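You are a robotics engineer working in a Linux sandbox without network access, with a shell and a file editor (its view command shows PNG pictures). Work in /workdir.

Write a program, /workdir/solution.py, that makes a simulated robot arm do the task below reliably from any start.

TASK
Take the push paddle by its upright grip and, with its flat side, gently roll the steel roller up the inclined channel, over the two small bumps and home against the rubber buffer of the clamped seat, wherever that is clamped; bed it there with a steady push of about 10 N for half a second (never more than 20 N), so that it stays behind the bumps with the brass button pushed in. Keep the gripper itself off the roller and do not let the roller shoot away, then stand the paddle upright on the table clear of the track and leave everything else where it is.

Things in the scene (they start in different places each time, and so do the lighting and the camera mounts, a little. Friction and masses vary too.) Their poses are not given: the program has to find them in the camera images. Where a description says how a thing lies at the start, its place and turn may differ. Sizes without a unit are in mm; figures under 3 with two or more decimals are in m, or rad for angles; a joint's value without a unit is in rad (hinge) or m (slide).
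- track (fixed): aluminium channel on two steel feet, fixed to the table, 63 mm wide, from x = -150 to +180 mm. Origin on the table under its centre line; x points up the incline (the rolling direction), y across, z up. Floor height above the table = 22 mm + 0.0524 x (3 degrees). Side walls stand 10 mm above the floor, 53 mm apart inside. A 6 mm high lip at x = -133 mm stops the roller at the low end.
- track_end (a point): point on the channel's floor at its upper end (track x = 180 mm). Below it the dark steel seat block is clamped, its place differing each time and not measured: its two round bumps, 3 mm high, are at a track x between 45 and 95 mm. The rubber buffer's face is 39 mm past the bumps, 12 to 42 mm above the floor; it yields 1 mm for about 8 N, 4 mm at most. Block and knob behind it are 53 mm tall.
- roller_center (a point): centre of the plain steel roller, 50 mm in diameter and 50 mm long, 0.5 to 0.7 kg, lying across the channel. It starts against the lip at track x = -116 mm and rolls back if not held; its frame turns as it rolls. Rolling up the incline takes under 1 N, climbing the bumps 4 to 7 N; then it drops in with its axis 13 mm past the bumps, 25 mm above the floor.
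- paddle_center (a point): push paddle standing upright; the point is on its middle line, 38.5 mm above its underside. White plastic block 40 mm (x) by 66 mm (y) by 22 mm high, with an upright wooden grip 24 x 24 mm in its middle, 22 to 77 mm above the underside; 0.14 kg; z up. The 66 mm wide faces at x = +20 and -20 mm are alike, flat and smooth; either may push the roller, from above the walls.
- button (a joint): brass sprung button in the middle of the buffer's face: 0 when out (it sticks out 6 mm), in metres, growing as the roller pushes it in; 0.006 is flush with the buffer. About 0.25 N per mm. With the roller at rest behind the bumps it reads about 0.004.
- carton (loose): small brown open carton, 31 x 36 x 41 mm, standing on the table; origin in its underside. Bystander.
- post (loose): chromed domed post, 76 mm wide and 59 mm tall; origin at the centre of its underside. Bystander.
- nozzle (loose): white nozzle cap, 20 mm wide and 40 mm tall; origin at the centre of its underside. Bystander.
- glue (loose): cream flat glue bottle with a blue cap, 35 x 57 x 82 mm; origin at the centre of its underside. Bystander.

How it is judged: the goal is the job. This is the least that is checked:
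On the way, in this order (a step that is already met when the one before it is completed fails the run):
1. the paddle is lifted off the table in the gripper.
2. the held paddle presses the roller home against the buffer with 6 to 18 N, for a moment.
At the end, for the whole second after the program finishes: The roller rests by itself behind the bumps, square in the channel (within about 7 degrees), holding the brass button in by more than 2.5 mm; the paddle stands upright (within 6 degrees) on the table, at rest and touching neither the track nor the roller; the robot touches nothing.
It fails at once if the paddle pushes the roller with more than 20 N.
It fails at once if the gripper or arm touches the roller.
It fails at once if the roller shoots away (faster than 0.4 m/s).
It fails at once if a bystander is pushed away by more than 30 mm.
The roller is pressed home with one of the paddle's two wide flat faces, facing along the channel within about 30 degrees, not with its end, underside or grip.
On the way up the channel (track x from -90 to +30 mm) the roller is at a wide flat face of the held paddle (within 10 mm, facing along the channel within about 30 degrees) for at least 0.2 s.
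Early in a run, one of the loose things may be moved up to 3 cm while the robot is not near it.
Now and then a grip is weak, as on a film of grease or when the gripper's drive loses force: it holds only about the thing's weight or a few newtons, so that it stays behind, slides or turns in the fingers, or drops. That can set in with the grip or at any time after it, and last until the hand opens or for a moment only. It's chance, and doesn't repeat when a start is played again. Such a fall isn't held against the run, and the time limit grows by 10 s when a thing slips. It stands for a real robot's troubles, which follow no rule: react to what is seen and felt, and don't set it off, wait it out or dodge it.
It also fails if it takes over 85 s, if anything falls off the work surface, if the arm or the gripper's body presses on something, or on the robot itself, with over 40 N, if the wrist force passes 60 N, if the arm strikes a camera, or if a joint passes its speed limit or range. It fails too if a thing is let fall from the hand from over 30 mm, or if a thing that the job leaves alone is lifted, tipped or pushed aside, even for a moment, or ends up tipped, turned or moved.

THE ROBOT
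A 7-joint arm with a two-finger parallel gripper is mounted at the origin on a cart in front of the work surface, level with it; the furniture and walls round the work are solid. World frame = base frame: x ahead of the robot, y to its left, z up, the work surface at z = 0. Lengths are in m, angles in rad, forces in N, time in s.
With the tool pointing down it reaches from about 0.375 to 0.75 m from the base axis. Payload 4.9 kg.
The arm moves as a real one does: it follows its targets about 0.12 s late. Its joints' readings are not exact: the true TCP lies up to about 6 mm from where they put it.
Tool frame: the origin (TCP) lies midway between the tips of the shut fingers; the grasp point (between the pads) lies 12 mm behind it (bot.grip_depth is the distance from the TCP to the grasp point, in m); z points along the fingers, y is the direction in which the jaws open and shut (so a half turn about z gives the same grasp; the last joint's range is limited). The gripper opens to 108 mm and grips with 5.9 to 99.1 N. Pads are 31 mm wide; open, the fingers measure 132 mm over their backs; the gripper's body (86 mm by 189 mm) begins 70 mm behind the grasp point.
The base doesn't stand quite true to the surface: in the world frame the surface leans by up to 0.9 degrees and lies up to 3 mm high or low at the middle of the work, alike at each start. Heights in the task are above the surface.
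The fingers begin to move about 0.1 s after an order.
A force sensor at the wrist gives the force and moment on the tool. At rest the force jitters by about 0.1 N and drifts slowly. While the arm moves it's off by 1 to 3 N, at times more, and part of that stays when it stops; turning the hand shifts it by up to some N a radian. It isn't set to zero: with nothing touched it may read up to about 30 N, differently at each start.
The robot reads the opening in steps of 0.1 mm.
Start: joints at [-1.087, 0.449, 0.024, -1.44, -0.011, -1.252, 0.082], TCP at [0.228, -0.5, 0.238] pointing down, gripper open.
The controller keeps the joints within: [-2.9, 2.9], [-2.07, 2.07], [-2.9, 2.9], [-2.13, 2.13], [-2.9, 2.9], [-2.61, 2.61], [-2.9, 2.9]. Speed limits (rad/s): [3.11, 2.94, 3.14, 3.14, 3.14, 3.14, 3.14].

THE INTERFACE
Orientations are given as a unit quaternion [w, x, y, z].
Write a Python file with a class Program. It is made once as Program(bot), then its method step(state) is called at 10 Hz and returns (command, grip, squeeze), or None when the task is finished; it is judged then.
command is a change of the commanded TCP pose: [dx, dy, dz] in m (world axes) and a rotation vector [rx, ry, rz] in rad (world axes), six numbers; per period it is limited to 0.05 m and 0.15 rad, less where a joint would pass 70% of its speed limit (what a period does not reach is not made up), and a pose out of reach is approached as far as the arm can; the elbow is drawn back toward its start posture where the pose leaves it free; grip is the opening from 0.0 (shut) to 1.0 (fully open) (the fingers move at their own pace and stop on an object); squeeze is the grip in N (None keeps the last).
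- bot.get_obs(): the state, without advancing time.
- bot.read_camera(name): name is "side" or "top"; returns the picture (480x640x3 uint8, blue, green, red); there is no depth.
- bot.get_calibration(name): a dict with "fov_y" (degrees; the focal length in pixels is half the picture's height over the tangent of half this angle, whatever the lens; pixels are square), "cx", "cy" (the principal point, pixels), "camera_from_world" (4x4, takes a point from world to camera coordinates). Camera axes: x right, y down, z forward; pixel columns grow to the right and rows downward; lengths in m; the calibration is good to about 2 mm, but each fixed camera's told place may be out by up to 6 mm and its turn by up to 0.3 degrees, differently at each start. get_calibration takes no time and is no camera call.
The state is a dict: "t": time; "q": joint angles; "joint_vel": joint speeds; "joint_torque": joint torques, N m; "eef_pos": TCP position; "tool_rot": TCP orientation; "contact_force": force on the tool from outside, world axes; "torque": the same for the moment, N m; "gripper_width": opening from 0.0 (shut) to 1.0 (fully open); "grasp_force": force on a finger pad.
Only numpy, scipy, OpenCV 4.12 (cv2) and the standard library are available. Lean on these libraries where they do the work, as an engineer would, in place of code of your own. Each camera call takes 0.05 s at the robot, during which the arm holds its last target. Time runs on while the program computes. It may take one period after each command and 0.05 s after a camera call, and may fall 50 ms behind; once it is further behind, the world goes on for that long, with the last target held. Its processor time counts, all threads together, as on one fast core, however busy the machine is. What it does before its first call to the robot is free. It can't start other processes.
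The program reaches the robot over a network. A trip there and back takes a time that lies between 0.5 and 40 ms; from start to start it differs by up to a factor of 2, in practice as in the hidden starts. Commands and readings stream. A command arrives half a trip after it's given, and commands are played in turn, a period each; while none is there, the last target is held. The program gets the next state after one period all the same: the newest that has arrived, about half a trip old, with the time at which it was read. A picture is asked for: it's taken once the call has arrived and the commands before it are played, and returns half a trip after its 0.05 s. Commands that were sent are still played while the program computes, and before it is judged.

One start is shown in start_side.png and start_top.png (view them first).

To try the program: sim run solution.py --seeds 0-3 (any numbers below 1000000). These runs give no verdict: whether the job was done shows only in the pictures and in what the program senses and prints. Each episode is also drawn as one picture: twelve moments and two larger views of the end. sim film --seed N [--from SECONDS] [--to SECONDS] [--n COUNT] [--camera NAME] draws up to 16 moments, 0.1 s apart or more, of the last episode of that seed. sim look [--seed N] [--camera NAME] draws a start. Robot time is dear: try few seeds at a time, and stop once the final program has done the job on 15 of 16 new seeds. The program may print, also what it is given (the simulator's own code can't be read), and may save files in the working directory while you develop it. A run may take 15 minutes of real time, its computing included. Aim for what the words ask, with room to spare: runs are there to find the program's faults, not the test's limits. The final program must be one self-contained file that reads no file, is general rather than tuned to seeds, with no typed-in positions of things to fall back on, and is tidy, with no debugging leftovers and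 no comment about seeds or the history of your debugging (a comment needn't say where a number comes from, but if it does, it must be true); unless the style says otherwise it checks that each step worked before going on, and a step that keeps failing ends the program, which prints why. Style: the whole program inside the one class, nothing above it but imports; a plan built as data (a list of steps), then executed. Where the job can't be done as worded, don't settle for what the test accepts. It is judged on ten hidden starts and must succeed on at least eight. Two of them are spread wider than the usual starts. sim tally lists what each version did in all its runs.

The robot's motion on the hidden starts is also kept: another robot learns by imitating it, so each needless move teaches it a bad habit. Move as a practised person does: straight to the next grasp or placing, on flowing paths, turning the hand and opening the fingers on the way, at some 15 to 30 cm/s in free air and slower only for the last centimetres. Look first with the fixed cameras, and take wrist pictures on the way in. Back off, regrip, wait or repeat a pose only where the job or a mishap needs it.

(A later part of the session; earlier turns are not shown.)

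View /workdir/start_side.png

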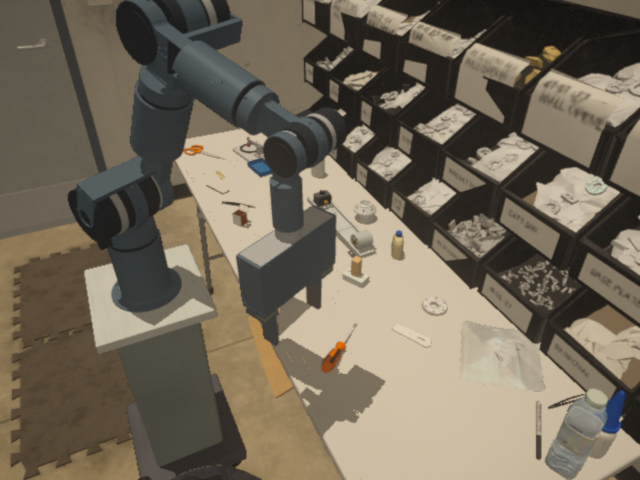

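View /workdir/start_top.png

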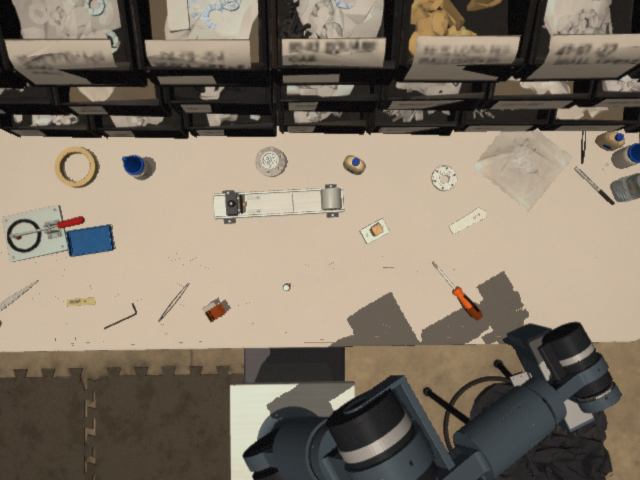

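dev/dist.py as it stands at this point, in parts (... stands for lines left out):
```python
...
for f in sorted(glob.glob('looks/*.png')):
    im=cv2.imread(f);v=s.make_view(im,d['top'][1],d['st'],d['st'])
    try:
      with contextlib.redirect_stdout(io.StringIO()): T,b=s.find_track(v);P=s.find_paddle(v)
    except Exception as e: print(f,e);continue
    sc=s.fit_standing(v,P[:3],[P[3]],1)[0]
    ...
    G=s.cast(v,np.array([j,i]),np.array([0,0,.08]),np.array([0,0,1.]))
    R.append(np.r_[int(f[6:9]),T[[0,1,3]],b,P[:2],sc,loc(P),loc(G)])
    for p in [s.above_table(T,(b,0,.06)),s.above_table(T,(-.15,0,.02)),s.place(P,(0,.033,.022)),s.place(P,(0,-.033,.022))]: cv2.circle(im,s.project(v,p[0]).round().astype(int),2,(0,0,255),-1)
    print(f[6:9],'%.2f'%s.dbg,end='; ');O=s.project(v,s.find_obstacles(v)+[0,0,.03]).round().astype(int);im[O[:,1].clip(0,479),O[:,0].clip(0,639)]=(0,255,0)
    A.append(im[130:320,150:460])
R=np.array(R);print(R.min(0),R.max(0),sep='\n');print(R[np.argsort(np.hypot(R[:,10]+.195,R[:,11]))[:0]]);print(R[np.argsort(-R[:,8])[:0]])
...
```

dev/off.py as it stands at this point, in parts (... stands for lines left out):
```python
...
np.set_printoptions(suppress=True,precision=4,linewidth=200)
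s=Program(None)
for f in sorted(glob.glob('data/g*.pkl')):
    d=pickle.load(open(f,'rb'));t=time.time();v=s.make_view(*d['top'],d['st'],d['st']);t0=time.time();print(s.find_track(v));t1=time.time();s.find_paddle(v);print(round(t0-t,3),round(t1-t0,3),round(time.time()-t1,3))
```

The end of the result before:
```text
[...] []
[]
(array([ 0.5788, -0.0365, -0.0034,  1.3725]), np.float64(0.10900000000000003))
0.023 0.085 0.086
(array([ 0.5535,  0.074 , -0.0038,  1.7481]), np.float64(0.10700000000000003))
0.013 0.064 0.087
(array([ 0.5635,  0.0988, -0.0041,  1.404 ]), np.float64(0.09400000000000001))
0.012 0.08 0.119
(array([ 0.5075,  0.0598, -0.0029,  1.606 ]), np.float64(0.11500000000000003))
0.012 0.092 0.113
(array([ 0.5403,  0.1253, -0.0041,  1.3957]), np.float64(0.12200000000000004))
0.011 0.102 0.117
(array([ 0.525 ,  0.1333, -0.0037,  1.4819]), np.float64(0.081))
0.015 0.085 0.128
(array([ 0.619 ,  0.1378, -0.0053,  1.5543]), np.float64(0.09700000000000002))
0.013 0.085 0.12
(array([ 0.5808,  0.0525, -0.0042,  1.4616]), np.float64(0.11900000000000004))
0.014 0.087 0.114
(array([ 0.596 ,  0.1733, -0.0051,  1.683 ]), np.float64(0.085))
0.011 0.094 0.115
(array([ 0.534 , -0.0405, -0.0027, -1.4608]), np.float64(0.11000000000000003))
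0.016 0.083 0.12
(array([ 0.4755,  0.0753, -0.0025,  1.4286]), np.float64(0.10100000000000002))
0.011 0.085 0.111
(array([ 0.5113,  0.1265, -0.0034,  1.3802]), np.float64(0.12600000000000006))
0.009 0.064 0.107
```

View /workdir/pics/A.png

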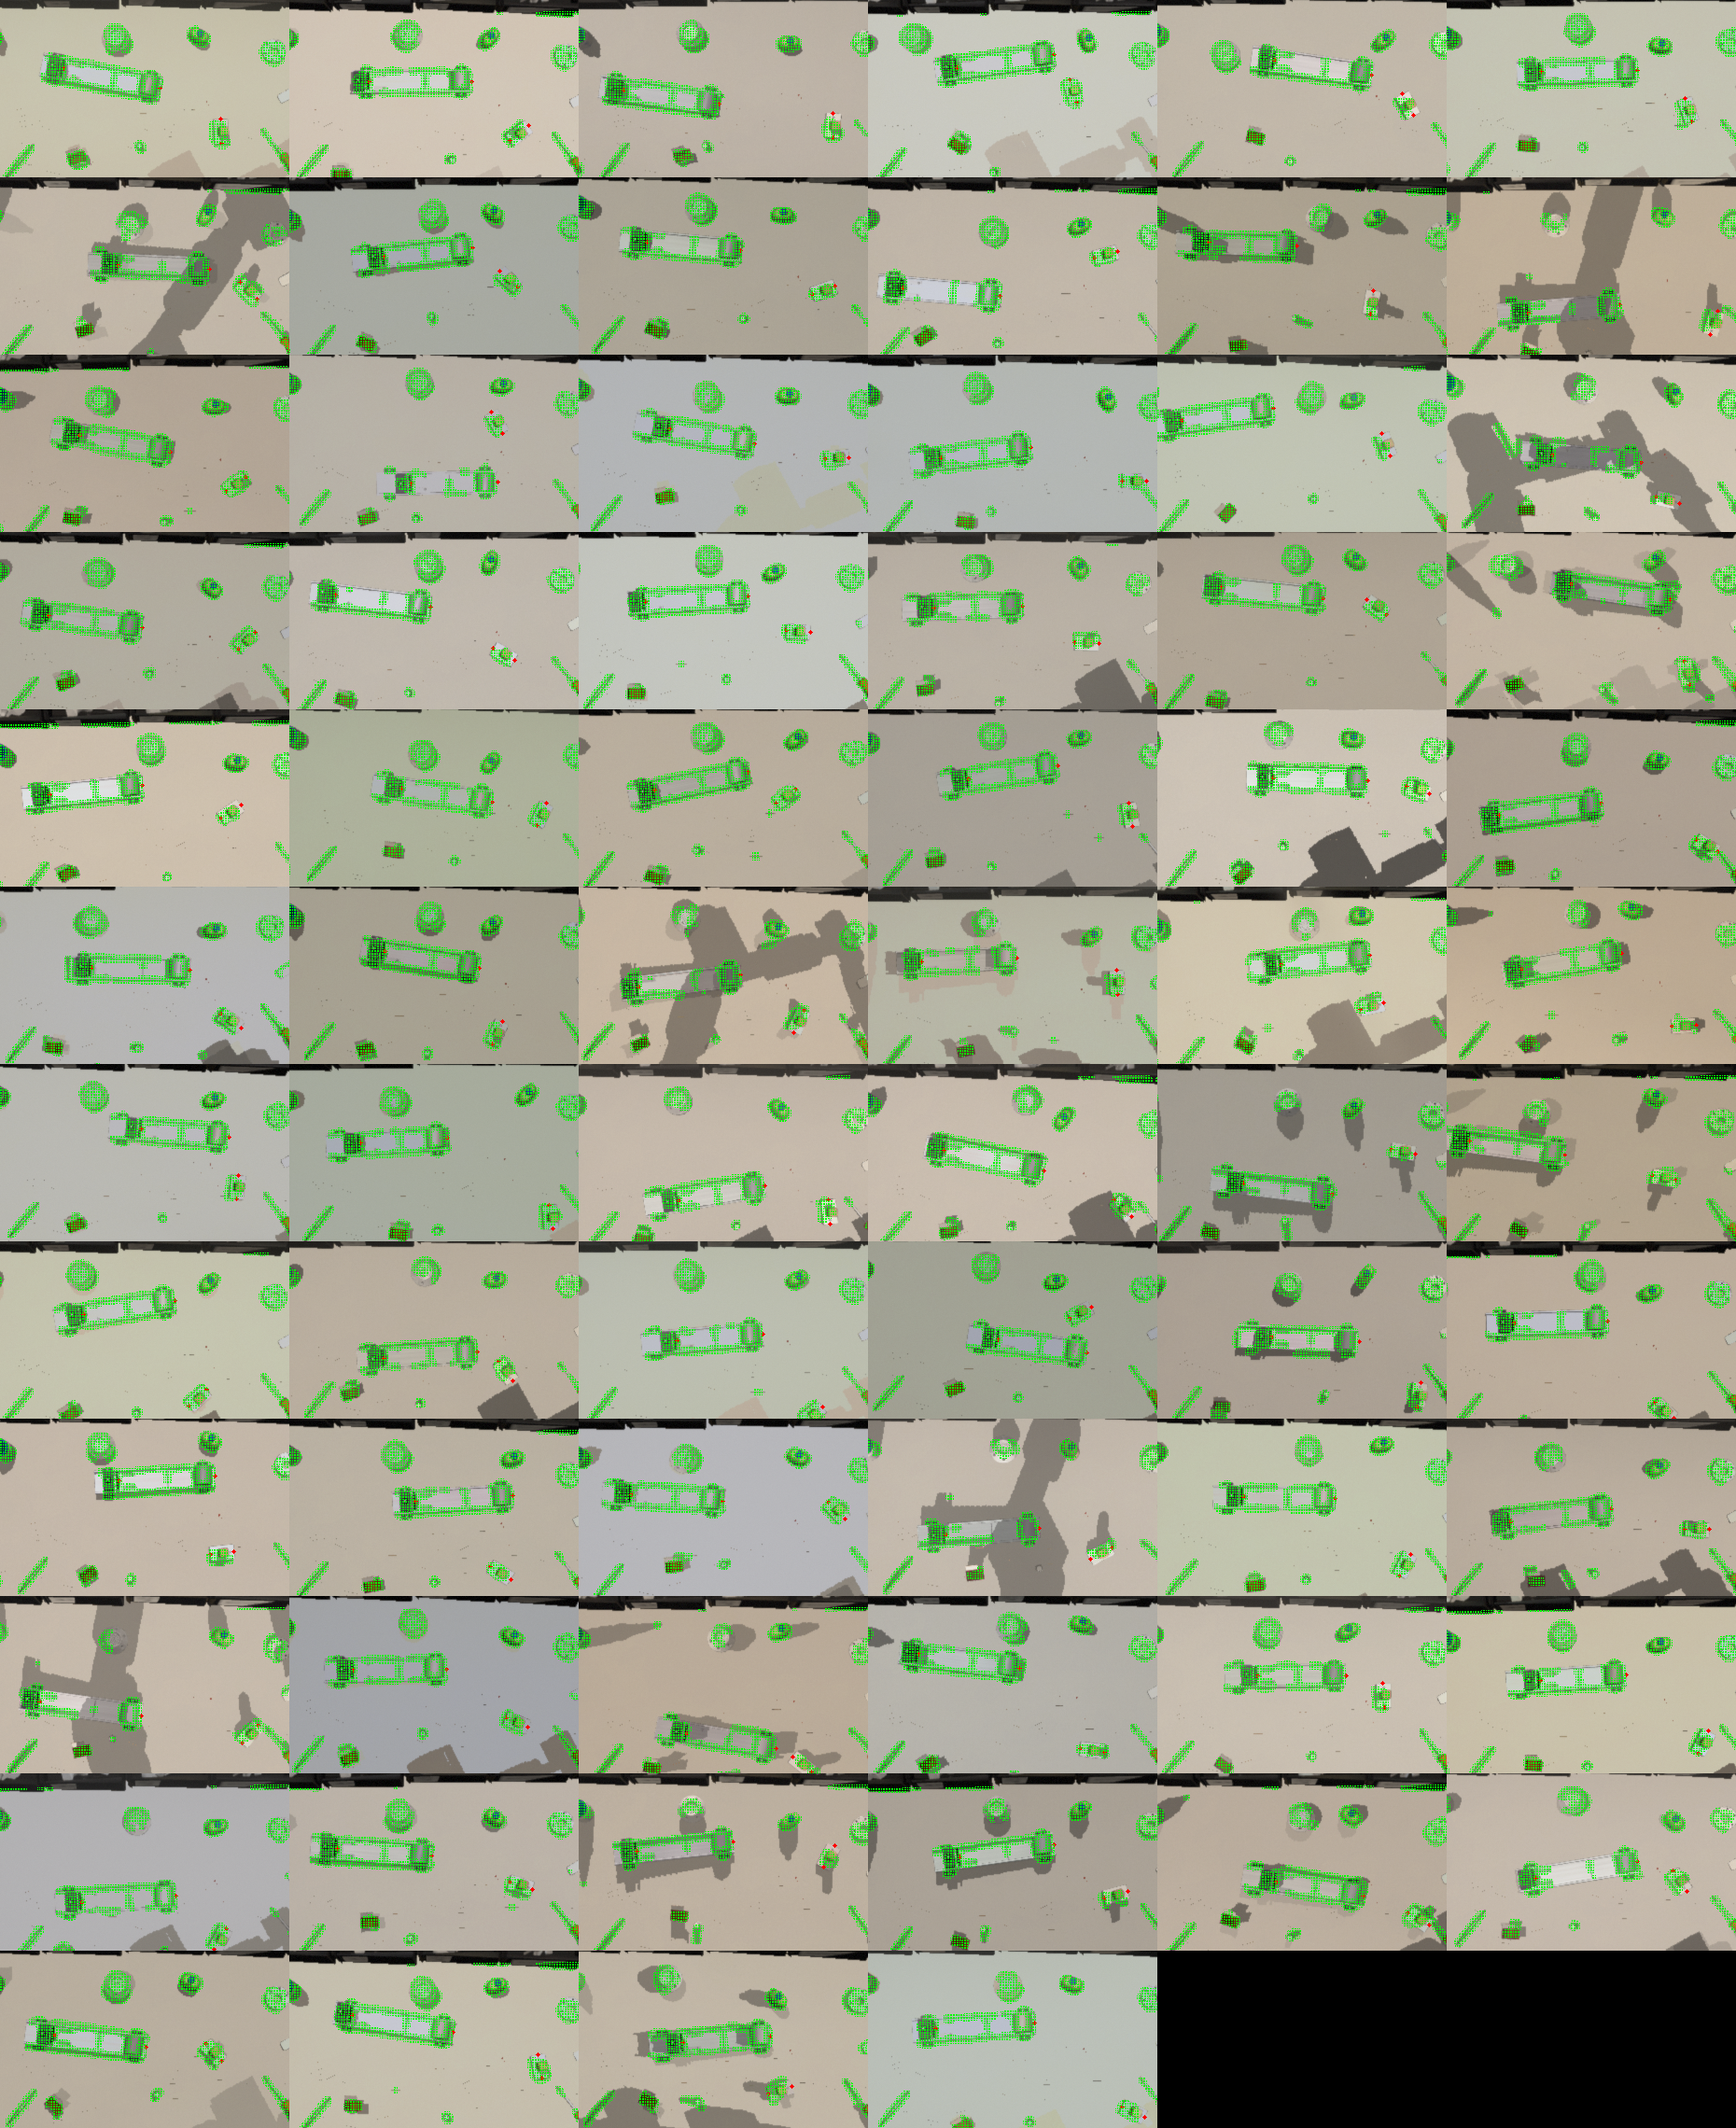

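```bash
cd /workdir; cp solution.py dev/v1.py; cat > dev/head.txt <<'E'
import itertools

import cv2
import numpy as np
from scipy.spatial.transform import Rotation


class Program:
    """Rolls the steel roller home with the push paddle, then stands the paddle back where it was.

    A pose is (x, y, z, yaw). The hand points down and its jaws close along its yaw, which is also the
    way the held paddle faces. Steps are generators that yield one command a period.
    """

    class Mishap(Exception):
        """A step did not work; the text says how."""

    # Robot.
    DT = 0.1
    FULL_OPENING = 0.108
    OPENING = 0.060
    NARROW_OPENING = 0.046
    SQUEEZE = 50.0
    LIGHT_SQUEEZE = 8.0  # lets the paddle slide in the fingers if it meets its support early
    FAST = 0.28
    ACCELERATION = 0.7
    TURN_RATE = 1.4
    TABLE_PLANE = (-0.017, -0.007, 0.0061)  # z = a x + b y + c in the arm's readings, found by touch
    HAND_BODY = ((-0.025, -0.0945, -0.2), (0.025, 0.0945, -0.097))
    TRIES = 4

    # Paddle; heights are over its underside or its support.
    BLOCK = ((-0.020, -0.033, 0.0), (0.020, 0.033, 0.022))
    GRIP = ((-0.012, -0.012, 0.022), (0.012, 0.012, 0.077))
    FACE = 0.020
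    GRASP_HEIGHT = 0.047  # the fingertips stay above the roller even with the paddle down on the walls
    HOVER_HEIGHT = 0.112
    LOW_CARRY = 0.034
    HIGH_CARRY = 0.098  # clears every bystander

    # Track, in its own frame.
    FEET = [(x, side) for x in (-0.120, 0.145) for side in (-1, 1)]
    WALL = 0.010
    RIDE = 0.0175  # paddle's underside over the floor: midway between the walls and the roller's axis
    RADIUS = 0.025
    ROLLER_START = -0.116
    ENTRY = -0.172  # the paddle's middle when lined up behind the roller
    BUMP_TRAVEL = 0.027  # from meeting the bumps to being bedded
    BED_FORCE = 10.0

    # Part of the table that is searched.
    AREA = ((0.26, 0.76), (-0.52, 0.52))
    CELL = 0.002

    def __init__(self, bot):
        self.bot = bot
        # Name, action, when it is needed, wrist force that stops it, step to go on from after a mishap.
        self.plan = [
            ("survey", self.survey, lambda: True, None, "survey"),
            ("approach", self.approach, lambda: True, None, "recover"),
            ("recover", self.recover, lambda: self.troubled, None, "recover"),
            ("grasp", self.grasp, self.work_left, 30, "recover"),
            ("lift", self.lift, self.work_left, 30, "recover"),
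            ("line up", self.line_up, lambda: not self.seated and not self.over_channel(), 12, "recover"),
            ("roll", self.roll, lambda: not self.seated, 12, "recover"),
            ("bed", self.bed, lambda: not self.seated, 18, "recover"),
            ("withdraw", self.withdraw, lambda: self.holding and self.over_channel(), 18, "recover"),
            ("put back", self.put_back, lambda: self.holding, 40, "recover"),
            ("inspect", self.inspect, lambda: True, None, "recover"),
        ]
        self.cube = self.cube_edges()
        self.runner = self.execute()
        self.state = self.target = self.aim = self.rest_force = None
        self.track = self.buffer = self.obstacles = self.paddle = self.home = self.route = None
        self.velocity = np.zeros(3)
        self.in_hand = np.array([0.0, 0.0, -self.GRASP_HEIGHT])
        self.opening, self.squeeze = self.OPENING, self.SQUEEZE
        self.holding = self.seated = self.troubled = False
        self.pushes = []

    def step(self, state):
        self.state = state
        return next(self.runner, None)

    def execute(self):
        """Runs the plan, watching grip and wrist force in every period."""
        self.aim = self.rotation(self.state)
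        jaws = self.aim.apply((0, 1, 0))
        self.target = np.r_[self.state["eef_pos"], np.arctan2(jaws[1], jaws[0])]
        self.rest_force = np.array(self.state["contact_force"])
        names = [entry[0] for entry in self.plan]
        failures = dict.fromkeys(names, 0)
        index = 0
        while index < len(self.plan):
            name, action, needed, force_limit, resume = self.plan[index]
            self.phase = name
            index += 1
            try:
                for command in action() if needed() else ():
                    yield command
                    if force_limit:
                        self.watch(force_limit)
            except self.Mishap as why:
                failures[name] += 1
                print(f"{self.state['t']:.1f} s, {name}: {why}")
                if failures[name] == self.TRIES:
                    print(f"Giving up: '{name}' failed {self.TRIES} times.")
                    return
                self.troubled, index = resume == "recover", names.index(resume)
        print("Done: the roller is bedded and the paddle stands on the table.")

    def watch(self, force_limit):
        if np.linalg.norm(self.state["contact_force"] - self.rest_force) > force_limit:
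            raise self.Mishap("the hand met something")
        if self.holding:
            self.check_grip()

    def check_grip(self):
        if self.width() < 0.020:
            raise self.Mishap("the paddle is not between the fingers")
        if self.width() > 0.027:
            raise self.Mishap("the paddle is askew in the fingers")
        if self.state["grasp_force"] < 0.4 * self.squeeze:
            raise self.Mishap("the grip has lost its force")

    def work_left(self):
        return not self.seated or self.track_distance(self.paddle) < 0.045

    # ------------------------------------------------------------------ steps

    def survey(self):
        """Finds track, paddle and bystanders in the top camera."""
        view = self.look("top")
        self.track, self.buffer = self.find_track(view)
        self.paddle = self.find_paddle(view)
        self.home = self.paddle.copy()
        spots = self.find_obstacles(view)
        self.obstacles = spots[(self.distance(spots, self.paddle) > 0.054) & (self.track_distance(spots) > 0.014)]
        yield from ()

    def approach(self):
        """Flies to the paddle, looking again on the way in case it has been moved.

        The side camera then sees hand and paddle together, which shows the top camera's error.
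        """
        yield from self.move(self.grasp_pose(self.HOVER_HEIGHT), self.FAST, blend=0.16)
        score, *pose = self.fit_standing(self.look("top"), self.paddle[:3], [self.paddle[3]], 15)
        if score > 0.6:
            self.paddle = np.array(pose)
        yield from self.move(self.grasp_pose(self.HOVER_HEIGHT), self.FAST, blend=0.008)
        view = self.look_at_hand()
        score, *pose = self.fit_standing(view, self.paddle[:3], [self.paddle[3]], 15)
        if score < 0.4:
            raise self.Mishap("the paddle is not where it was")
        error = np.array(pose[:3]) - self.paddle[:3]
        print("offset", error, score, pose[3] - self.paddle[3], view["c"] - view["c0"])  # DEV
        if np.linalg.norm(error) < 0.018:
            self.track[:3] += error
            self.obstacles += error
        self.paddle[:3] += error
        self.home = self.paddle.copy()

    def recover(self):
        """After a mishap, ends with the paddle standing, its pose known and the hand open at it."""
        self.troubled = False
        yield from self.halt()
        if self.holding and self.width() > 0.015:
            yield from self.put_down(*self.nearest_support())
            return
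        self.holding, self.opening = False, self.NARROW_OPENING
        top = max(self.target[2] + 0.01, self.support(self.target)[2] + self.HOVER_HEIGHT + 0.015)
        yield from self.move(np.r_[self.target[:2], top, self.target[3]], 0.15)
        yield from self.wait(2)
        self.paddle = self.find_paddle(self.look_at_hand(), self.target)
        if self.work_left():
            yield from self.move(self.grasp_pose(self.HOVER_HEIGHT), self.FAST, blend=0.008)

    def grasp(self):
        """Takes the grip by the two sides that lie along the pushing faces."""
        above = self.grasp_pose(0.092)
        if self.target[2] > above[2]:
            yield from self.move(above, 0.15, blend=0.010)
        self.rest_force = np.array(self.state["contact_force"])
        yield from self.move(self.grasp_pose(self.GRASP_HEIGHT), 0.15, blend=0.004)
        self.opening, self.squeeze = 0.0, self.SQUEEZE
        yield from self.move(self.grasp_pose(self.GRASP_HEIGHT), 0.15)
        for _ in range(8):
            if self.state["grasp_force"] > 0.8 * self.SQUEEZE and self.width() < 0.025:
                break
            yield from self.wait(1)
        self.in_hand = np.array([0.0, 0.0, -self.GRASP_HEIGHT])
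        self.holding = True
        self.check_grip()

    def lift(self):
        """Lifts the paddle off its support and sees that it came along."""
        if self.over_channel():
            yield from self.move(self.on_track(self.paddle_x(), 0.004), 0.1)
        else:
            self.route = self.choose_route(self.paddle)
            yield from self.move(self.target + (0, 0, 0.028, 0), 0.15, blend=0.003)
        self.check_held(0.008)

    def line_up(self):
        """Carries the paddle to just behind the roller, turning it on the way."""
        gate, height = self.route
        if height == self.HIGH_CARRY:
            yield from self.move(self.carrying(self.paddle, height, self.target[3]), self.FAST, blend=0.025)
        yield from self.move(self.carrying(gate, height, self.push_yaw()), self.FAST, blend=0.012, arrive=0.08)
        yield from self.move(self.on_track(self.ENTRY), 0.15, blend=0.003)
        self.check_held(0.005, adjust=True)

    def roll(self):
        """Meets the roller softly and rolls it up to just short of the bumps."""
        met = self.ROLLER_START - self.RADIUS - self.FACE + 0.010
        end = self.bedded_x() - self.BUMP_TRAVEL - 0.006
        x, speed, self.pushes = self.paddle_x(), 0.01, [self.push()]
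        while x < end:
            # Braking harder than the incline does would let the roller run ahead.
            speed = min(0.04 if x < met else 0.10, speed + 0.03, np.sqrt(0.017 ** 2 + 2 * 0.15 * (end - x)))
            x += speed * self.DT
            yield from self.advance(x)

    def bed(self):
        """Feeds in step with the missing force: over the bumps, onto the buffer, and holds the push there."""
        x, steady = self.paddle_x(), 0
        del self.pushes[:-8]
        for _ in range(90):
            force = self.pushes[-1] - np.percentile(self.pushes[:35], 20)
            steady = steady + 1 if abs(force - self.BED_FORCE) < 1.2 else 0
            if steady > 6 or x > self.bedded_x() + 0.02:
                break
            x += 0.00017 * min(self.BED_FORCE + 0.3 - force, self.BED_FORCE)
            yield from self.advance(x)
        print("bed", x - self.bedded_x(), force, np.round(np.array(self.pushes) - np.percentile(self.pushes[:35], 20), 1))  # DEV
        if steady <= 6 or x < self.bedded_x() - 0.018:
            raise self.Mishap("no steady push against the buffer")
        self.seated = True

    def withdraw(self):
        """Backs down the channel, where a slipping paddle would land on both walls."""
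        yield from self.move(self.on_track(self.paddle_x() - 0.025, 0.006), 0.15, blend=0.015, arrive=0.15)
        leave = self.on_track(self.ENTRY, 0.006)
        yield from self.move(leave, 0.22, blend=0.135)
        self.check_held(0.007)
        if self.choose_route(self.home)[1] == self.LOW_CARRY:
            yield from self.move(leave, self.FAST, blend=0.035, arrive=0.15)

    def put_back(self):
        """Stands the paddle where it was found, turning it back only if room there is tight."""
        gate, height = self.choose_route(self.home)
        yaw = self.target[3] if self.clearance(self.home) > 0.062 else self.grasp_yaw(self.home)
        if height == self.HIGH_CARRY or not self.over_channel(self.ENTRY - 0.02):
            start = self.place(self.target, (0.04 * self.over_channel(), 0, 0))[0]
            yield from self.move(self.carrying(start, height, self.target[3]), self.FAST, blend=0.025)
        elif self.to_track(self.home)[0] > self.ENTRY:
            yield from self.move(self.carrying(gate, height, self.target[3]), self.FAST, blend=0.03, arrive=0.15)
        yield from self.move(self.carrying(self.home, height, yaw), self.FAST, blend=0.018, arrive=0.05)
        yield from self.put_down(self.home, yaw)

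    def inspect(self):
        """Lifts the hand away and sees that the roller hides the button and the paddle stands."""
        view = self.look("top")
        clear = np.r_[self.target[:2], max(self.target[2], self.paddle[2] + self.HOVER_HEIGHT), self.target[3]]
        yield from self.move(clear, 0.2)
        button = [(self.buffer + x, y, self.floor(self.buffer) + 0.03)
                  for x in np.linspace(-0.010, 0.004, 8) for y in np.linspace(-0.006, 0.006, 5)]
        brass = self.sample(view["brass"], self.project(view, self.above_table(self.track_seen, button)))
        print("brass", brass.max())  # DEV
        if brass.max() > 0.55:
            self.seated = False
            raise self.Mishap("the roller is not at the buffer")
        score = self.fit_standing(self.look_at_hand(), self.paddle[:3], [self.paddle[3]], 5)[0]
        print("stands", score)  # DEV
        if score < 0.4:
            raise self.Mishap("the paddle does not stand where it was put")

    # --------------------------------------------------------- parts of steps

    def advance(self, x):
        """One period of pushing. A paddle that has sunk onto the walls is eased off them."""
        if self.state["contact_force"][2] - self.rest_force[2] > 5:
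            self.in_hand[2] = max(self.in_hand[2] - 0.0004, -self.GRASP_HEIGHT - 0.005)
        yield self.command(self.on_track(x))
        self.pushes.append(self.push())

    def put_down(self, spot, yaw):
        """Stands the held paddle on the table or the walls at a spot and opens the fingers."""
        spot = self.support(spot)
        down = np.r_[spot - self.place((0, 0, 0, yaw), self.in_hand * (1, 1, 0))[0] + (0, 0, self.GRASP_HEIGHT), yaw]
        if self.distance(self.target, down) > 0.02 or self.over_channel():
            level = self.on_track(self.to_track(spot)[0])[2] if self.over_channel() else self.target[2]
            yield from self.move(np.r_[down[:2], level, yaw], 0.04 if self.over_channel() else 0.15, blend=0.002)
        yield from self.move(down + (0, 0, min(0.035, self.target[2] - down[2]), 0), 0.2, blend=0.02, arrive=0.12)
        self.squeeze = self.LIGHT_SQUEEZE
        yield from self.move(down + (0, 0, 0.002, 0), 0.12)
        while self.state["contact_force"][2] - self.rest_force[2] < 1.5 and self.target[2] > down[2] - 0.002:
            yield self.command(self.target - (0, 0, 0.001, 0))
        self.holding, self.opening = False, self.NARROW_OPENING
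        self.paddle = np.r_[spot, yaw]
        for _ in range(5):
            yield self.command(down)
            if self.width() > 0.034:
                break

    def nearest_support(self):
        """A free spot close by for the held paddle, and the yaw to stand it at."""
        x, here = self.paddle_x(), self.place(self.target, self.in_hand)[0]
        if self.over_channel():
            if not self.seated:
                x = max(min(x, self.bedded_x() - self.BUMP_TRAVEL - 0.008), -0.135)
            return self.place(self.track, (min(x, self.bedded_x() - 0.01), 0, 0))[0], self.push_yaw()
        if self.clearance(here) > 0.05:
            return here, self.target[3]
        behind = self.place(self.track, (self.ENTRY - 0.014, 0, 0))[0]
        if self.distance(here, behind) < self.distance(here, self.home):
            return behind, self.push_yaw()
        return self.home, self.grasp_yaw(self.home)

    def choose_route(self, spot):
        """The way between a spot and the entry: (point at which the paddle is square, carrying height)."""
        entry = np.array([self.ENTRY, 0.0])
        away = np.minimum(self.to_track(spot) - entry, (0, np.inf))
        gate = entry + (-0.008, 0) + away * 0.05 / max(np.linalg.norm(away), 0.05)
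        gate, entry = self.place(self.track, [(*gate, 0), (*entry, 0)])
        way = np.r_[np.linspace(spot[:3], gate, 40), np.linspace(gate, entry, 8)]
        roller = self.place(self.track, [(self.ROLLER_START - x, y, 0) for x in (-0.025, 0.025) for y in (-0.025, 0.025)])
        if (self.distance(way[:, None], self.obstacles).min(initial=1) < 0.054
                or self.distance(way[:30, None], roller).min() < min(0.045, self.distance(spot, roller).min() - 0.01)):
            return entry, self.HIGH_CARRY
        return gate, self.LOW_CARRY

    def check_held(self, allowed, adjust=False):
        """Sees whether the paddle has slid or turned in the fingers; small shifts can be allowed for."""
        score, offset, turn = self.find_held(self.look_at_hand())
        print("held", self.phase, round(score, 2), offset, turn)  # DEV
        if score < 0.35:
            raise self.Mishap("the paddle does not show in the hand")
        if abs(offset[2] + self.GRASP_HEIGHT) > allowed or abs(turn) > 0.12:
            raise self.Mishap("the paddle has slipped in the fingers")
        if adjust:
            self.in_hand = offset

    # ----------------------------------------------------------------- motion

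    @staticmethod
    def rotation(state):
        return Rotation.from_quat(state["tool_rot"], scalar_first=True)

    def width(self):
        return self.state["gripper_width"] * self.FULL_OPENING

    def push(self):
        """The wrist's force reading against the rolling direction."""
        return -self.state["contact_force"][:2] @ np.array([np.cos(self.track[3]), np.sin(self.track[3])])

    def command(self, pose):
        """The command that takes the hand to a pose in one period."""
        aim = Rotation.from_euler("xz", (np.pi, pose[3] + np.pi / 2))
        shift, turn = pose[:3] - self.target[:3], (aim * self.aim.inv()).as_rotvec()
        self.target, self.aim, self.velocity = np.array(pose), aim, shift / self.DT
        return np.r_[shift, turn], self.opening / self.FULL_OPENING, self.squeeze

    def wait(self, periods):
        for _ in range(periods):
            yield self.command(self.target)

    def halt(self):
        """Stops, and takes up any load by letting the target return to where the hand is."""
        yield from self.wait(2)
        yield self.command(np.r_[self.state["eef_pos"], self.target[3]])

    def move(self, goal, speed, blend=0.0, arrive=0.0):
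        """Steers to the goal with limited acceleration; hands over, still moving, within `blend` of it."""
        brake, most = 0.7 * self.ACCELERATION, self.TURN_RATE * self.DT
        while True:
            way, turn = goal[:3] - self.target[:3], goal[3] - self.target[3]
            distance = np.linalg.norm(way) + 1e-9
            if distance < blend + 1e-4 and abs(turn) < 5 * blend + 1e-3:
                return
            half = brake * self.DT / 2
            pace = min(speed, np.sqrt((half + arrive) ** 2 + 2 * brake * distance) - half,
                       distance / max(abs(turn) / self.TURN_RATE, self.DT))
            change = way * pace / distance - self.velocity
            if distance > 0.004:
                change *= min(1.0, self.ACCELERATION * self.DT / (np.linalg.norm(change) + 1e-9))
            shift = (self.velocity + change) * self.DT
            share = min(1.0, 1.3 * np.linalg.norm(shift) / distance) if distance > 0.004 else 1.0
            yield self.command(self.target + np.r_[shift, np.clip(turn * share, -most, most)])

    # --------------------------------------------------------------- geometry

    def table(self, x, y):
        a, b, c = self.TABLE_PLANE
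        return a * x + b * y + c

    @staticmethod
    def floor(x):
        return 0.022 + 0.0524 * x

    @staticmethod
    def distance(a, b):
        """Horizontal distance."""
        return np.linalg.norm(a[..., :2] - b[..., :2], axis=-1)

    @staticmethod
    def place(pose, points):
        """Points given in the frame of a pose (or of each of several poses), in the world."""
        pose = np.asarray(pose, float)[..., None, :]
        cos, sin = np.cos(pose[..., 3]), np.sin(pose[..., 3])
        x, y, z = np.atleast_2d(points).T
        return np.stack([cos * x - sin * y, sin * x + cos * y, z + 0 * cos], -1) + pose[..., :3]

    def above_table(self, pose, points):
        """Like `place`, with heights counted from the leaning table."""
        world = self.place(np.asarray(pose) * (1, 1, 0, 1), points)
        world[..., 2] += self.table(world[..., 0], world[..., 1])
        return world

    def to_track(self, points):
        cos, sin = np.cos(self.track[3]), np.sin(self.track[3])
        return (points[..., :2] - self.track[:2]) @ np.array([[cos, -sin], [sin, cos]])

    def track_distance(self, points):
        local = self.to_track(points)
        return np.linalg.norm(local - np.clip(local, (-0.150, -0.043), (0.180, 0.043)), axis=-1)

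    def clearance(self, spot):
        return min(self.track_distance(spot), self.distance(self.obstacles, spot).min(initial=1))

    def support(self, spot):
        """The point under a spot on which the paddle would stand: on the walls or on the table."""
        walls = self.floor(self.to_track(spot)[0]) + self.WALL if self.track_distance(spot) == 0 else 0
        return np.r_[spot[:2], self.table(*spot[:2]) + walls]

    def paddle_x(self):
        return self.to_track(self.place(self.target, self.in_hand)[0])[0]

    def over_channel(self, start=-0.145):
        return self.paddle_x() > start and abs(self.to_track(self.target)[1]) < 0.025

    def bedded_x(self):
        return self.buffer - 2 * self.RADIUS - self.FACE + 0.003

    @staticmethod
    def nearest_half_turn(yaw, reference):
        return reference + (yaw - reference + np.pi / 2) % np.pi - np.pi / 2

    def push_yaw(self):
        """Of the two yaws along the track, the one nearer the middle of the last joint's range."""
        return self.nearest_half_turn(self.track[3], -np.pi / 2)

    def grasp_yaw(self, paddle):
        """Of the two yaws that fit, the one that needs less turning, leaning toward the hand's start."""
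        return self.nearest_half_turn(paddle[3], self.push_yaw() - 0.3)

    def grasp_pose(self, height):
        return np.r_[self.paddle[:3] + (0, 0, height), self.grasp_yaw(self.paddle)]

    def carrying(self, spot, height, yaw):
        """The hand's pose that holds the paddle at a height over the table at a spot."""
        return np.r_[self.place((*spot[:2], self.table(*spot[:2]) + height, yaw), -self.in_hand)[0], yaw]

    def on_track(self, x, lift=0.0):
        """The hand's pose that holds the paddle at pushing height over track x."""
        spot = self.place(self.track, (x, 0, 0))[0]
        return self.carrying(spot, self.floor(x + self.FACE) + self.RIDE + lift, self.push_yaw())

E
python3 - <<'E'
s=open('solution.py').read();v=s[s.index('    # ----------------------------------------------------------------- vision'):]
def rep(a,b,new):
    global v
    i=v.index(a);j=v.index(b,i) if b else len(v);v=v[:i]+new+v[j:]
rep('    def look(','    def grid(','''    def look(self, camera):
        picture = self.bot.read_camera(camera)
        return self.make_view(picture, self.bot.get_calibration(camera), self.state, self.bot.get_obs())

    def make_view(self, picture, calibration, before, after):
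        """A picture's calibration, the hand's state when it was taken, and colour layers relative to the table."""
        share = np.clip(1 - 0.05 / max(after["t"] - before["t"], 0.05), 0, 1)
        moment = dict(before, eef_pos=before["eef_pos"] + share * (after["eef_pos"] - before["eef_pos"]))
        matrix = np.asarray(calibration["camera_from_world"])
        view = {"R": matrix[:3, :3], "t": matrix[:3, 3], "eye": -matrix[:3, :3].T @ matrix[:3, 3],
                "f": picture.shape[0] / 2 / np.tan(np.radians(calibration["fov_y"]) / 2),
                "c": np.array([calibration["cx"], calibration["cy"]]), "state": moment}
        view["c0"] = view["c"].copy()  # DEV
        log = np.log(picture.astype(np.float32) + 8)
        bench = self.sample(log, self.project(view, self.grid(10 * self.CELL))).reshape(-1, 3)
        bench = bench[bench.sum(1) >= np.median(bench.sum(1))]
        view["log"] = cv2.subtract(log, (*np.median(bench, 0).tolist(), 0))
        blue, green, red = cv2.split(view["log"])
        view["grey"] = cv2.GaussianBlur((blue + green + red) / 3, (0, 0), 0.6)
        view["yellow"] = (red + green) / 2 - blue
        view["wood"] = np.clip((view["yellow"] - 0.05) / 0.25, 0, 1) * np.clip((0.5 - red + green) / 0.2, 0, 1)
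        return view

    def look_at_hand(self):
        view = self.look("side")
        self.register(view)
        return view

''')
v=v.replace('''        return [guess[1:] for guess in sorted(found, reverse=True)[:8]]''','''        guesses = [guess[1:] for guess in sorted(found, reverse=True)[:6]]
        # The feet look the same from the other end.
        return guesses + [(*self.place(guess, (0.025, 0, 0))[0], guess[3] + np.pi) for guess in guesses[:3]]''')
v=v.replace("np.clip(seat.max(), 0, 1)","max(seat.max(), 0)").replace("        self.dbg = score\n","")
v=v.replace('''        return grid[cv2.morphologyEx(covered.astype(np.uint8), cv2.MORPH_OPEN, np.ones((3, 3))) > 0]''','''        covered = cv2.morphologyEx(covered.astype(np.uint8), cv2.MORPH_OPEN, np.ones((3, 3)))
        _, labels, stats, _ = cv2.connectedComponentsWithStats(covered)
        return grid[(covered > 0) & (stats[labels, cv2.CC_STAT_AREA] >= 20)]''')
v=v.replace('''        shift, contrast = self.climb(score, (0, 0), (1, 1), 10)
        view["c"] = view["c"] + shift
        view["hand_contrast"] = contrast
''','''        view["c"] = view["c"] + self.climb(score, (0, 0), (1, 1), 12)[0]
''')
rep('    def find_paddle(',None,'''    def find_paddle(self, view, near=None):
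        """The pose of the standing paddle: the wood-coloured spot (near a point, if given) that fits it best."""
        grid = self.grid(2 * self.CELL)
        wood = self.sample(view["wood"], self.project(view, grid + (0, 0, 0.055)))
        blobs = cv2.blur(wood, (5, 5)) - cv2.blur(wood, (17, 17))
        if near is not None:
            blobs *= self.distance(grid, near) < 0.2
        peaks = np.argwhere((blobs == cv2.dilate(blobs, np.ones((11, 11)))) & (blobs > 0.15))
        peaks = sorted(map(tuple, peaks), key=lambda cell: -blobs[cell])[:4]
        reach = 2 if near is None else 8
        fits = [self.fit_standing(view, grid[cell], np.radians(np.arange(0, 180, 9)), reach) for cell in peaks]
        print("paddle", np.round(sorted(fits, reverse=True)[:2], 3).tolist())  # DEV
        score, *pose = max(fits, default=(0,))
        if score < 0.5:
            raise self.Mishap("no upright paddle is to be seen")
        point = np.array(pose[:3])
        pixel = self.project(view, point)
        for _ in range(2):  # it may be standing on the walls
            point = self.cast(view, pixel, self.support(point), np.array([0, 0, 1.0]))
        return np.r_[self.support(point), pose[3]]

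    def find_held(self, view):
        """The held paddle's fit, the place of its underside in the hand, and its turn between the pads."""
        state = view["state"]
        frame = self.rotation(state) * Rotation.from_euler("xz", (np.pi, np.pi / 2))
        expected = state["eef_pos"] + frame.apply(self.in_hand)
        point = self.cast(view, self.match_paddle(view, frame.as_matrix(), expected, 12, 1)[1], expected, view["R"][2])
        fits = [(*self.match_paddle(view, (frame * Rotation.from_euler("x", turn)).as_matrix(), point, 2), turn)
                for turn in np.linspace(-0.2, 0.2, 5)]
        score, pixel, turn = max(fits, key=lambda fit: fit[0] - 0.2 * abs(fit[2]))
        # The jaws centre the grip, so it can only have slid sideways or, more likely, down.
        slides = np.array([(0, 0.004, 0), (0, 0, 0.012)])
        origin = self.project(view, expected)
        effect = (self.project(view, expected + frame.apply(slides)) - origin).T
        amounts = np.linalg.solve(effect.T @ effect + 0.2 * np.eye(2), effect.T @ (pixel - origin))
        return score, self.in_hand + amounts @ slides, turn
''')
h=open('dev/head.txt').read().replace('view["brass"]','view["yellow"]').replace("        self.paddle = self.find_paddle(view)\n","        self.button = self.above_table(self.track, [(self.buffer + x, y, self.floor(self.buffer) + 0.03)\n                                                    for x in np.linspace(-0.008, 0.002, 6) for y in (-0.003, 0, 0.003)])\n        self.brass = self.brass_showing(view)\n        self.paddle = self.find_paddle(view)\n")
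i=h.index("        button = [(self.buffer + x, y");j=h.index("            self.seated = False\n")
h=h[:i]+'''        print("brass", self.brass, self.brass_showing(view))  # DEV
        if self.brass_showing(view) > max(0.7 * self.brass, 0.3):
'''+h[j:]
h=h.replace("self.obstacles = self.paddle = self.home = self.route = None","self.button = self.brass = None\n        self.obstacles = self.paddle = self.home = self.route = None").replace("            self.phase = name\n","            self.phase = name  # DEV\n")
v=v.replace("    def find_obstacles",'''    def brass_showing(self, view):
        return self.sample(view["yellow"], self.project(view, self.button)).max()

    def find_obstacles''')
open('solution.py','w').write(h+v)
t=open('dev/dist.py').read().replace("T,b=s.find_track(v);","T,b=s.find_track(v);s.track=T;")
a=t.index("    print(f[6:9]");b=t.index("    A.append(")
t=t[:a]+'''    O=s.find_obstacles(v);s.obstacles=O[(s.distance(O,P)>.054)&(s.track_distance(O)>.014)];g,h=s.choose_route(P)
    if h>.05 or s.clearance(P)<.062: print(f[6:9],h,round(s.clearance(P),3),end='; ')
'''+t[b:]
open('dev/dist.py','w').write(t)
E
sed -i 's/print(s.find_track(v));/s.track=s.find_track(v)[0];print(s.track);/' dev/off.py; python3 dev/dist.py; python3 dev/off.py; bash dev/run.sh 0-3
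```

```text
102 0.034 0.056; 103 0.098 0.072; 105 0.098 0.055; 110 0.098 0.14; 111 0.034 0.054; 115 0.034 0.055; 116 0.098 0.115; 120 0.098 0.127; 123 0.098 0.054; 124 0.098 0.107; 127 0.098 0.057; 129 0.034 0.054; 138 0.034 0.055; 139 0.034 0.054; 141 0.098 0.128; 142 0.098 0.156; 146 0.098 0.054; 152 0.034 0.061; 153 0.034 0.062; 154 0.034 0.055; 157 0.098 0.117; 159 0.034 0.055; 161 0.034 0.055; 162 0.098 0.074; 164 0.034 0.055; [100.      0.4    -0.104   1.358   0.084   0.318  -0.354   0.615  -0.465  -0.164  -0.406  -0.316]
[169.      0.627   0.204   1.764   0.129   0.605  -0.165   0.874  -0.102   0.274  -0.035   0.013]
[]
[]
[ 0.5788 -0.0365 -0.0034  1.3725]
paddle [[0.745, 0.523, -0.324, -0.001, 0.224], [0.27, 0.712, 0.5, -0.009, 2.139]]
0.017 0.071 0.081
[ 0.5533  0.0739 -0.0039  1.7481]
paddle [[0.776, 0.446, -0.177, -0.0, 0.247], [0.346, 0.729, 0.527, -0.01, 1.885]]
0.013 0.072 0.077
[ 0.5635  0.0988 -0.0041  1.4054]
paddle [[0.836, 0.526, -0.325, -0.001, 0.06], [0.393, 0.716, 0.504, -0.009, 2.012]]
0.009 0.063 0.075
[ 0.5075  0.0598 -0.0029  1.606 ]
paddle [[0.809, 0.47, -0.284, 0.0, 2.012], [0.408, 0.67, -0.182, -0.004, 1.758]]
0.012 0.064 0.078
[ 0.5403  0.1253 -0.0041  1.3957]
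paddle [[0.796, 0.419, -0.273, 0.001, 1.698], [0.51, 0.716, -0.212, -0.005, 3.045]]
0.009 0.067 0.078
[ 0.525   0.1333 -0.0037  1.4819]
paddle [[0.827, 0.507, -0.223, -0.001, 1.511], [0.48, 0.709, -0.2, -0.005, 1.19]]
0.009 0.073 0.101
[ 0.619   0.1378 -0.0053  1.5543]
paddle [[0.743, 0.57, -0.176, -0.002, 2.356], [0.447, 0.736, -0.225, -0.005, 0.344]]
0.01 0.068 0.082
[ 0.5808  0.0525 -0.0042  1.4616]
paddle [[0.76, 0.512, -0.219, -0.001, 2.955], [0.492, 0.676, -0.173, -0.004, 0.374]]
0.013 0.067 0.079
[ 0.5958  0.1733 -0.0052  1.6859]
paddle [[0.786, 0.502, -0.279, -0.0, 2.483], [0.489, 0.675, -0.215, -0.004, 0.441]]
0.009 0.067 0.078
[ 0.5388 -0.082  -0.0025  1.683 ]
paddle [[0.81, 0.441, -0.28, 0.001, 1.227], [0.491, 0.667, -0.204, -0.004, 1.13]]
0.012 0.079 0.112
[ 0.4755  0.0753 -0.0025  1.4286]
paddle [[0.732, 0.396, -0.309, 0.002, -0.06], [0.245, 0.374, 0.51, -0.004, 3.075]]
0.01 0.09 0.133
[ 0.5113  0.1265 -0.0034  1.3792]
paddle [[0.792, 0.403, -0.228, 0.001, 1.668], [0.406, 0.651, -0.238, -0.003, 0.531]]
0.012 0.082 0.083
seed 0: ran (15.12 s, 0.2 s of it while the program computed)
  peaks (forces smoothed over 0.04 s; joint_speed as a share of its limit): {'wrist_N': 10.23, 'joint_speed': 0.35}
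  printed:
    paddle [[0.745, 0.523, -0.324, -0.001, 0.224], [0.27, 0.712, 0.5, -0.009, 2.139]]
    offset [-0.0084 -0.0008  0.    ] 0.5114751439302824 0.09 [ 0.   -0.25]
    held lift 0.59 [ 0.     -0.0039 -0.0478] 0.0
    held line up 0.72 [ 0.    -0.002 -0.05 ] 0.0
    id 211586
    bed 0.006738032282414416 10.221754282305573 [ 1.   1.4  0.4  0.7 -0.1  0.  -0.  -0.7 -0.2  0.3  0.4  0.1  0.2  2.4  5.5  4.5  3.1  2.7  2.1  2.1  1.2  0.6  0.5 -0.2 -0.1  0.5  0.4  0.  -0.1  0.3  2.7  4.   7.4  8.5  9.7 10.3 10.5 10.3 10.2
     10.3 10.2]
    held withdraw 0.74 [ 0.     -0.0013 -0.0475] 0.0
    brass 0.6377443 0.25239962
    stands 0.610669864529297
    Done: the roller is bedded and the paddle stands on the table.
seed 1: ran (58.46 s, 0.56 s of it while the program computed)
  peaks (forces smoothed over 0.04 s; joint_speed as a share of its limit): {'wrist_N': 16.3, 'joint_speed': 0.47}
  printed:
    paddle [[0.776, 0.446, -0.177, -0.0, 0.247], [0.346, 0.729, 0.527, -0.01, 1.885]]
    offset [-0.0002 -0.0096  0.    ] 0.7549611697582181 -0.09 [2.5 0. ]
    held lift 0.7 [ 0.     -0.0035 -0.0491] 0.0
    held line up 0.71 [ 0.     -0.0024 -0.0513] 0.0
    id 268150
    bed 0.005800469860102443 10.248118551305344 [ 0.3 -0.1  0.8 -0.9 -0.   0.6  0.2 -0.   0.1  0.5  0.5  0.8  0.3  3.6  5.9  4.9  3.9  3.   2.2  1.9  1.6  0.6  0.5  0.2  0.1 -0.2 -0.2  0.  -0.1  0.5  2.6  3.9  7.1  9.5 10.5 10.8 10.5 10.5 10.2
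     10.2]
    held withdraw 0.67 [ 0.     -0.0024 -0.0504] 0.0
    brass 0.6516783 0.470125
    14.2 s, inspect: the roller is not at the buffer
    paddle [[0.584, 0.443, -0.193, 0.0, 2.603], [0.583, 0.444, -0.192, -0.0, 2.603]]
    17.3 s, grasp: the paddle is askew in the fingers
    held lift 0.67 [ 0.      0.0014 -0.0392] 0.2
    19.0 s, lift: the paddle has slipped in the fingers
    held lift 0.67 [ 0.      0.0013 -0.04  ] 0.2
    21.2 s, lift: the paddle has slipped in the fingers
    held lift 0.66 [ 0.      0.0012 -0.0408] 0.2
    23.4 s, lift: the paddle has slipped in the fingers
    held lift 0.63 [ 0.      0.0014 -0.0437] 0.10000000000000003
    held line up 0.54 [ 0.      0.0008 -0.0474] -0.1
    bed -0.00946233136120632 10.171920675366476 [ 0.4  1.3  1.5  0.  -0.1 -0.3 -0.2 -0.2 -0.4  0.3  0.   0.1  0.2  0.1  0.4 -0.   0.2  0.1 -0.3  2.6  3.9  7.4  9.4 11.1 12.2 11.8 11.1 10.4 10.1 10.  10.2 10.2 10.2]
    held withdraw 0.58 [ 0.      0.0041 -0.0479] 0.0
    brass 0.6516783 0.4583614
    35.2 s, inspect: the roller is not at the buffer
    paddle [[0.595, 0.449, -0.189, -0.001, -0.03], [0.577, 0.448, -0.194, 0.0, 1.227]]
    held lift 0.68 [ 0.     -0.0021 -0.0477] 0.0
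    held line up 0.65 [ 0.     -0.0024 -0.0495] 0.0
    bed 0.005965663954106089 10.428622517724587 [ 0.8  0.8  1.3 -0.4 -0.   0.2 -0.6 -0.3  0.3  0.1  0.2  0.   0.2  0.1 -0.   0.  -0.2  0.3  0.1  0.1  0.6  0.5  0.1 -0.   1.2  2.1  3.8  6.5  5.6  7.   5.3  6.2  7.2  8.1  9.   9.5  9.7 10.2 10.2
     10.4 10.4]
    held withdraw 0.69 [ 0.     -0.0016 -0.049 ] 0.0
    brass 0.6516783 0.4685186
    50.4 s, inspect: the roller is not at the buffer
    paddle [[0.578, 0.442, -0.192, -0.0, 2.603], [0.576, 0.443, -0.191, 0.0, 2.573]]
    53.5 s, grasp: the paddle is askew in the fingers
    55.4 s, grasp: the paddle is askew in the fingers
    57.1 s, grasp: the paddle is askew in the fingers
    Giving up: 'grasp' failed 4 times.
seed 2: ran (16.09 s, 0.1 s of it while the program computed)
  peaks (forces smoothed over 0.04 s; joint_speed as a share of its limit): {'wrist_N': 15.66, 'joint_speed': 0.29}
  printed:
    paddle [[0.836, 0.526, -0.325, -0.001, 0.06], [0.393, 0.716, 0.504, -0.009, 2.012]]
    offset [0.0046 0.0062 0.    ] 0.6705026210169379 -0.09 [ 0.75 -4.  ]
    3.2 s, lift: the grip has lost its force
    held lift 0.71 [ 0.     -0.0037 -0.0464] 0.0
    id 161788
    held line up 0.85 [ 0.     -0.0021 -0.0483] 0.0
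    bed -0.0050746976271116295 10.318920013289105 [ 0.1  0.1  0.4 -0.5 -0.2 -0.  -0.1  3.   3.1  1.8  1.3  1.1  0.7  0.3 -0.4  0.4  0.1  0.2 -0.   0.2 -0.2  2.   2.4  5.6  7.6  9.   9.9 10.  10.2 10.5 10.5 10.3]
    held withdraw 0.88 [ 0.     -0.0028 -0.0472] 0.0
    brass 0.6508726 0.2781014
    stands 0.6658489826705665
    Done: the roller is bedded and the paddle stands on the table.
seed 3: ran (17.51 s, 0.17 s of it while the program computed)
  peaks (forces smoothed over 0.04 s; joint_speed as a share of its limit): {'wrist_N': 13.96, 'joint_speed': 0.39}
  printed:
    paddle [[0.809, 0.47, -0.284, 0.0, 2.012], [0.408, 0.67, -0.182, -0.004, 1.758]]
    offset [-0.0046  0.0043  0.    ] 0.49395735831949866 0.06000000000000005 [ 2.25 -0.25]
    held lift 0.6 [ 0.      0.0056 -0.0518] 0.0
    held line up 0.67 [ 0.      0.0045 -0.0522] 0.0
    4.5 s, line up: the paddle has slipped in the fingers
    id 275882
    held lift 0.64 [ 0.      0.006  -0.0509] 0.0
    held line up 0.68 [ 0.      0.0059 -0.0499] 0.0
    bed 0.007658702836429582 10.057928165291397 [ 0.6  0.   0.3  0.2  0.2 -0.6  0.3 -0.   0.3  0.7  0.7  0.7  0.6  0.7  4.9  4.7  3.9  3.6  2.8  2.1  1.4  1.   0.5 -0.1 -0.2  0.1  0.3 -0.2 -0.1 -0.1  1.7  2.9  7.   8.7 10.1 10.7 10.5 10.1  9.8
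     10.  10.1]
    held withdraw 0.63 [ 0.      0.0052 -0.0516] 0.0
    brass 0.6761572 0.15530956
    stands 0.6620516794318783
    Done: the roller is bedded and the paddle stands on the table.
seed 0 drawn, picture: /workdir/pics/film_22_0.png
seed 1 drawn, picture: /workdir/pics/film_22_1.png
seed 2 drawn, picture: /workdir/pics/film_22_2.png
seed 3 drawn, picture: /workdir/pics/film_22_3.png
4 run
```

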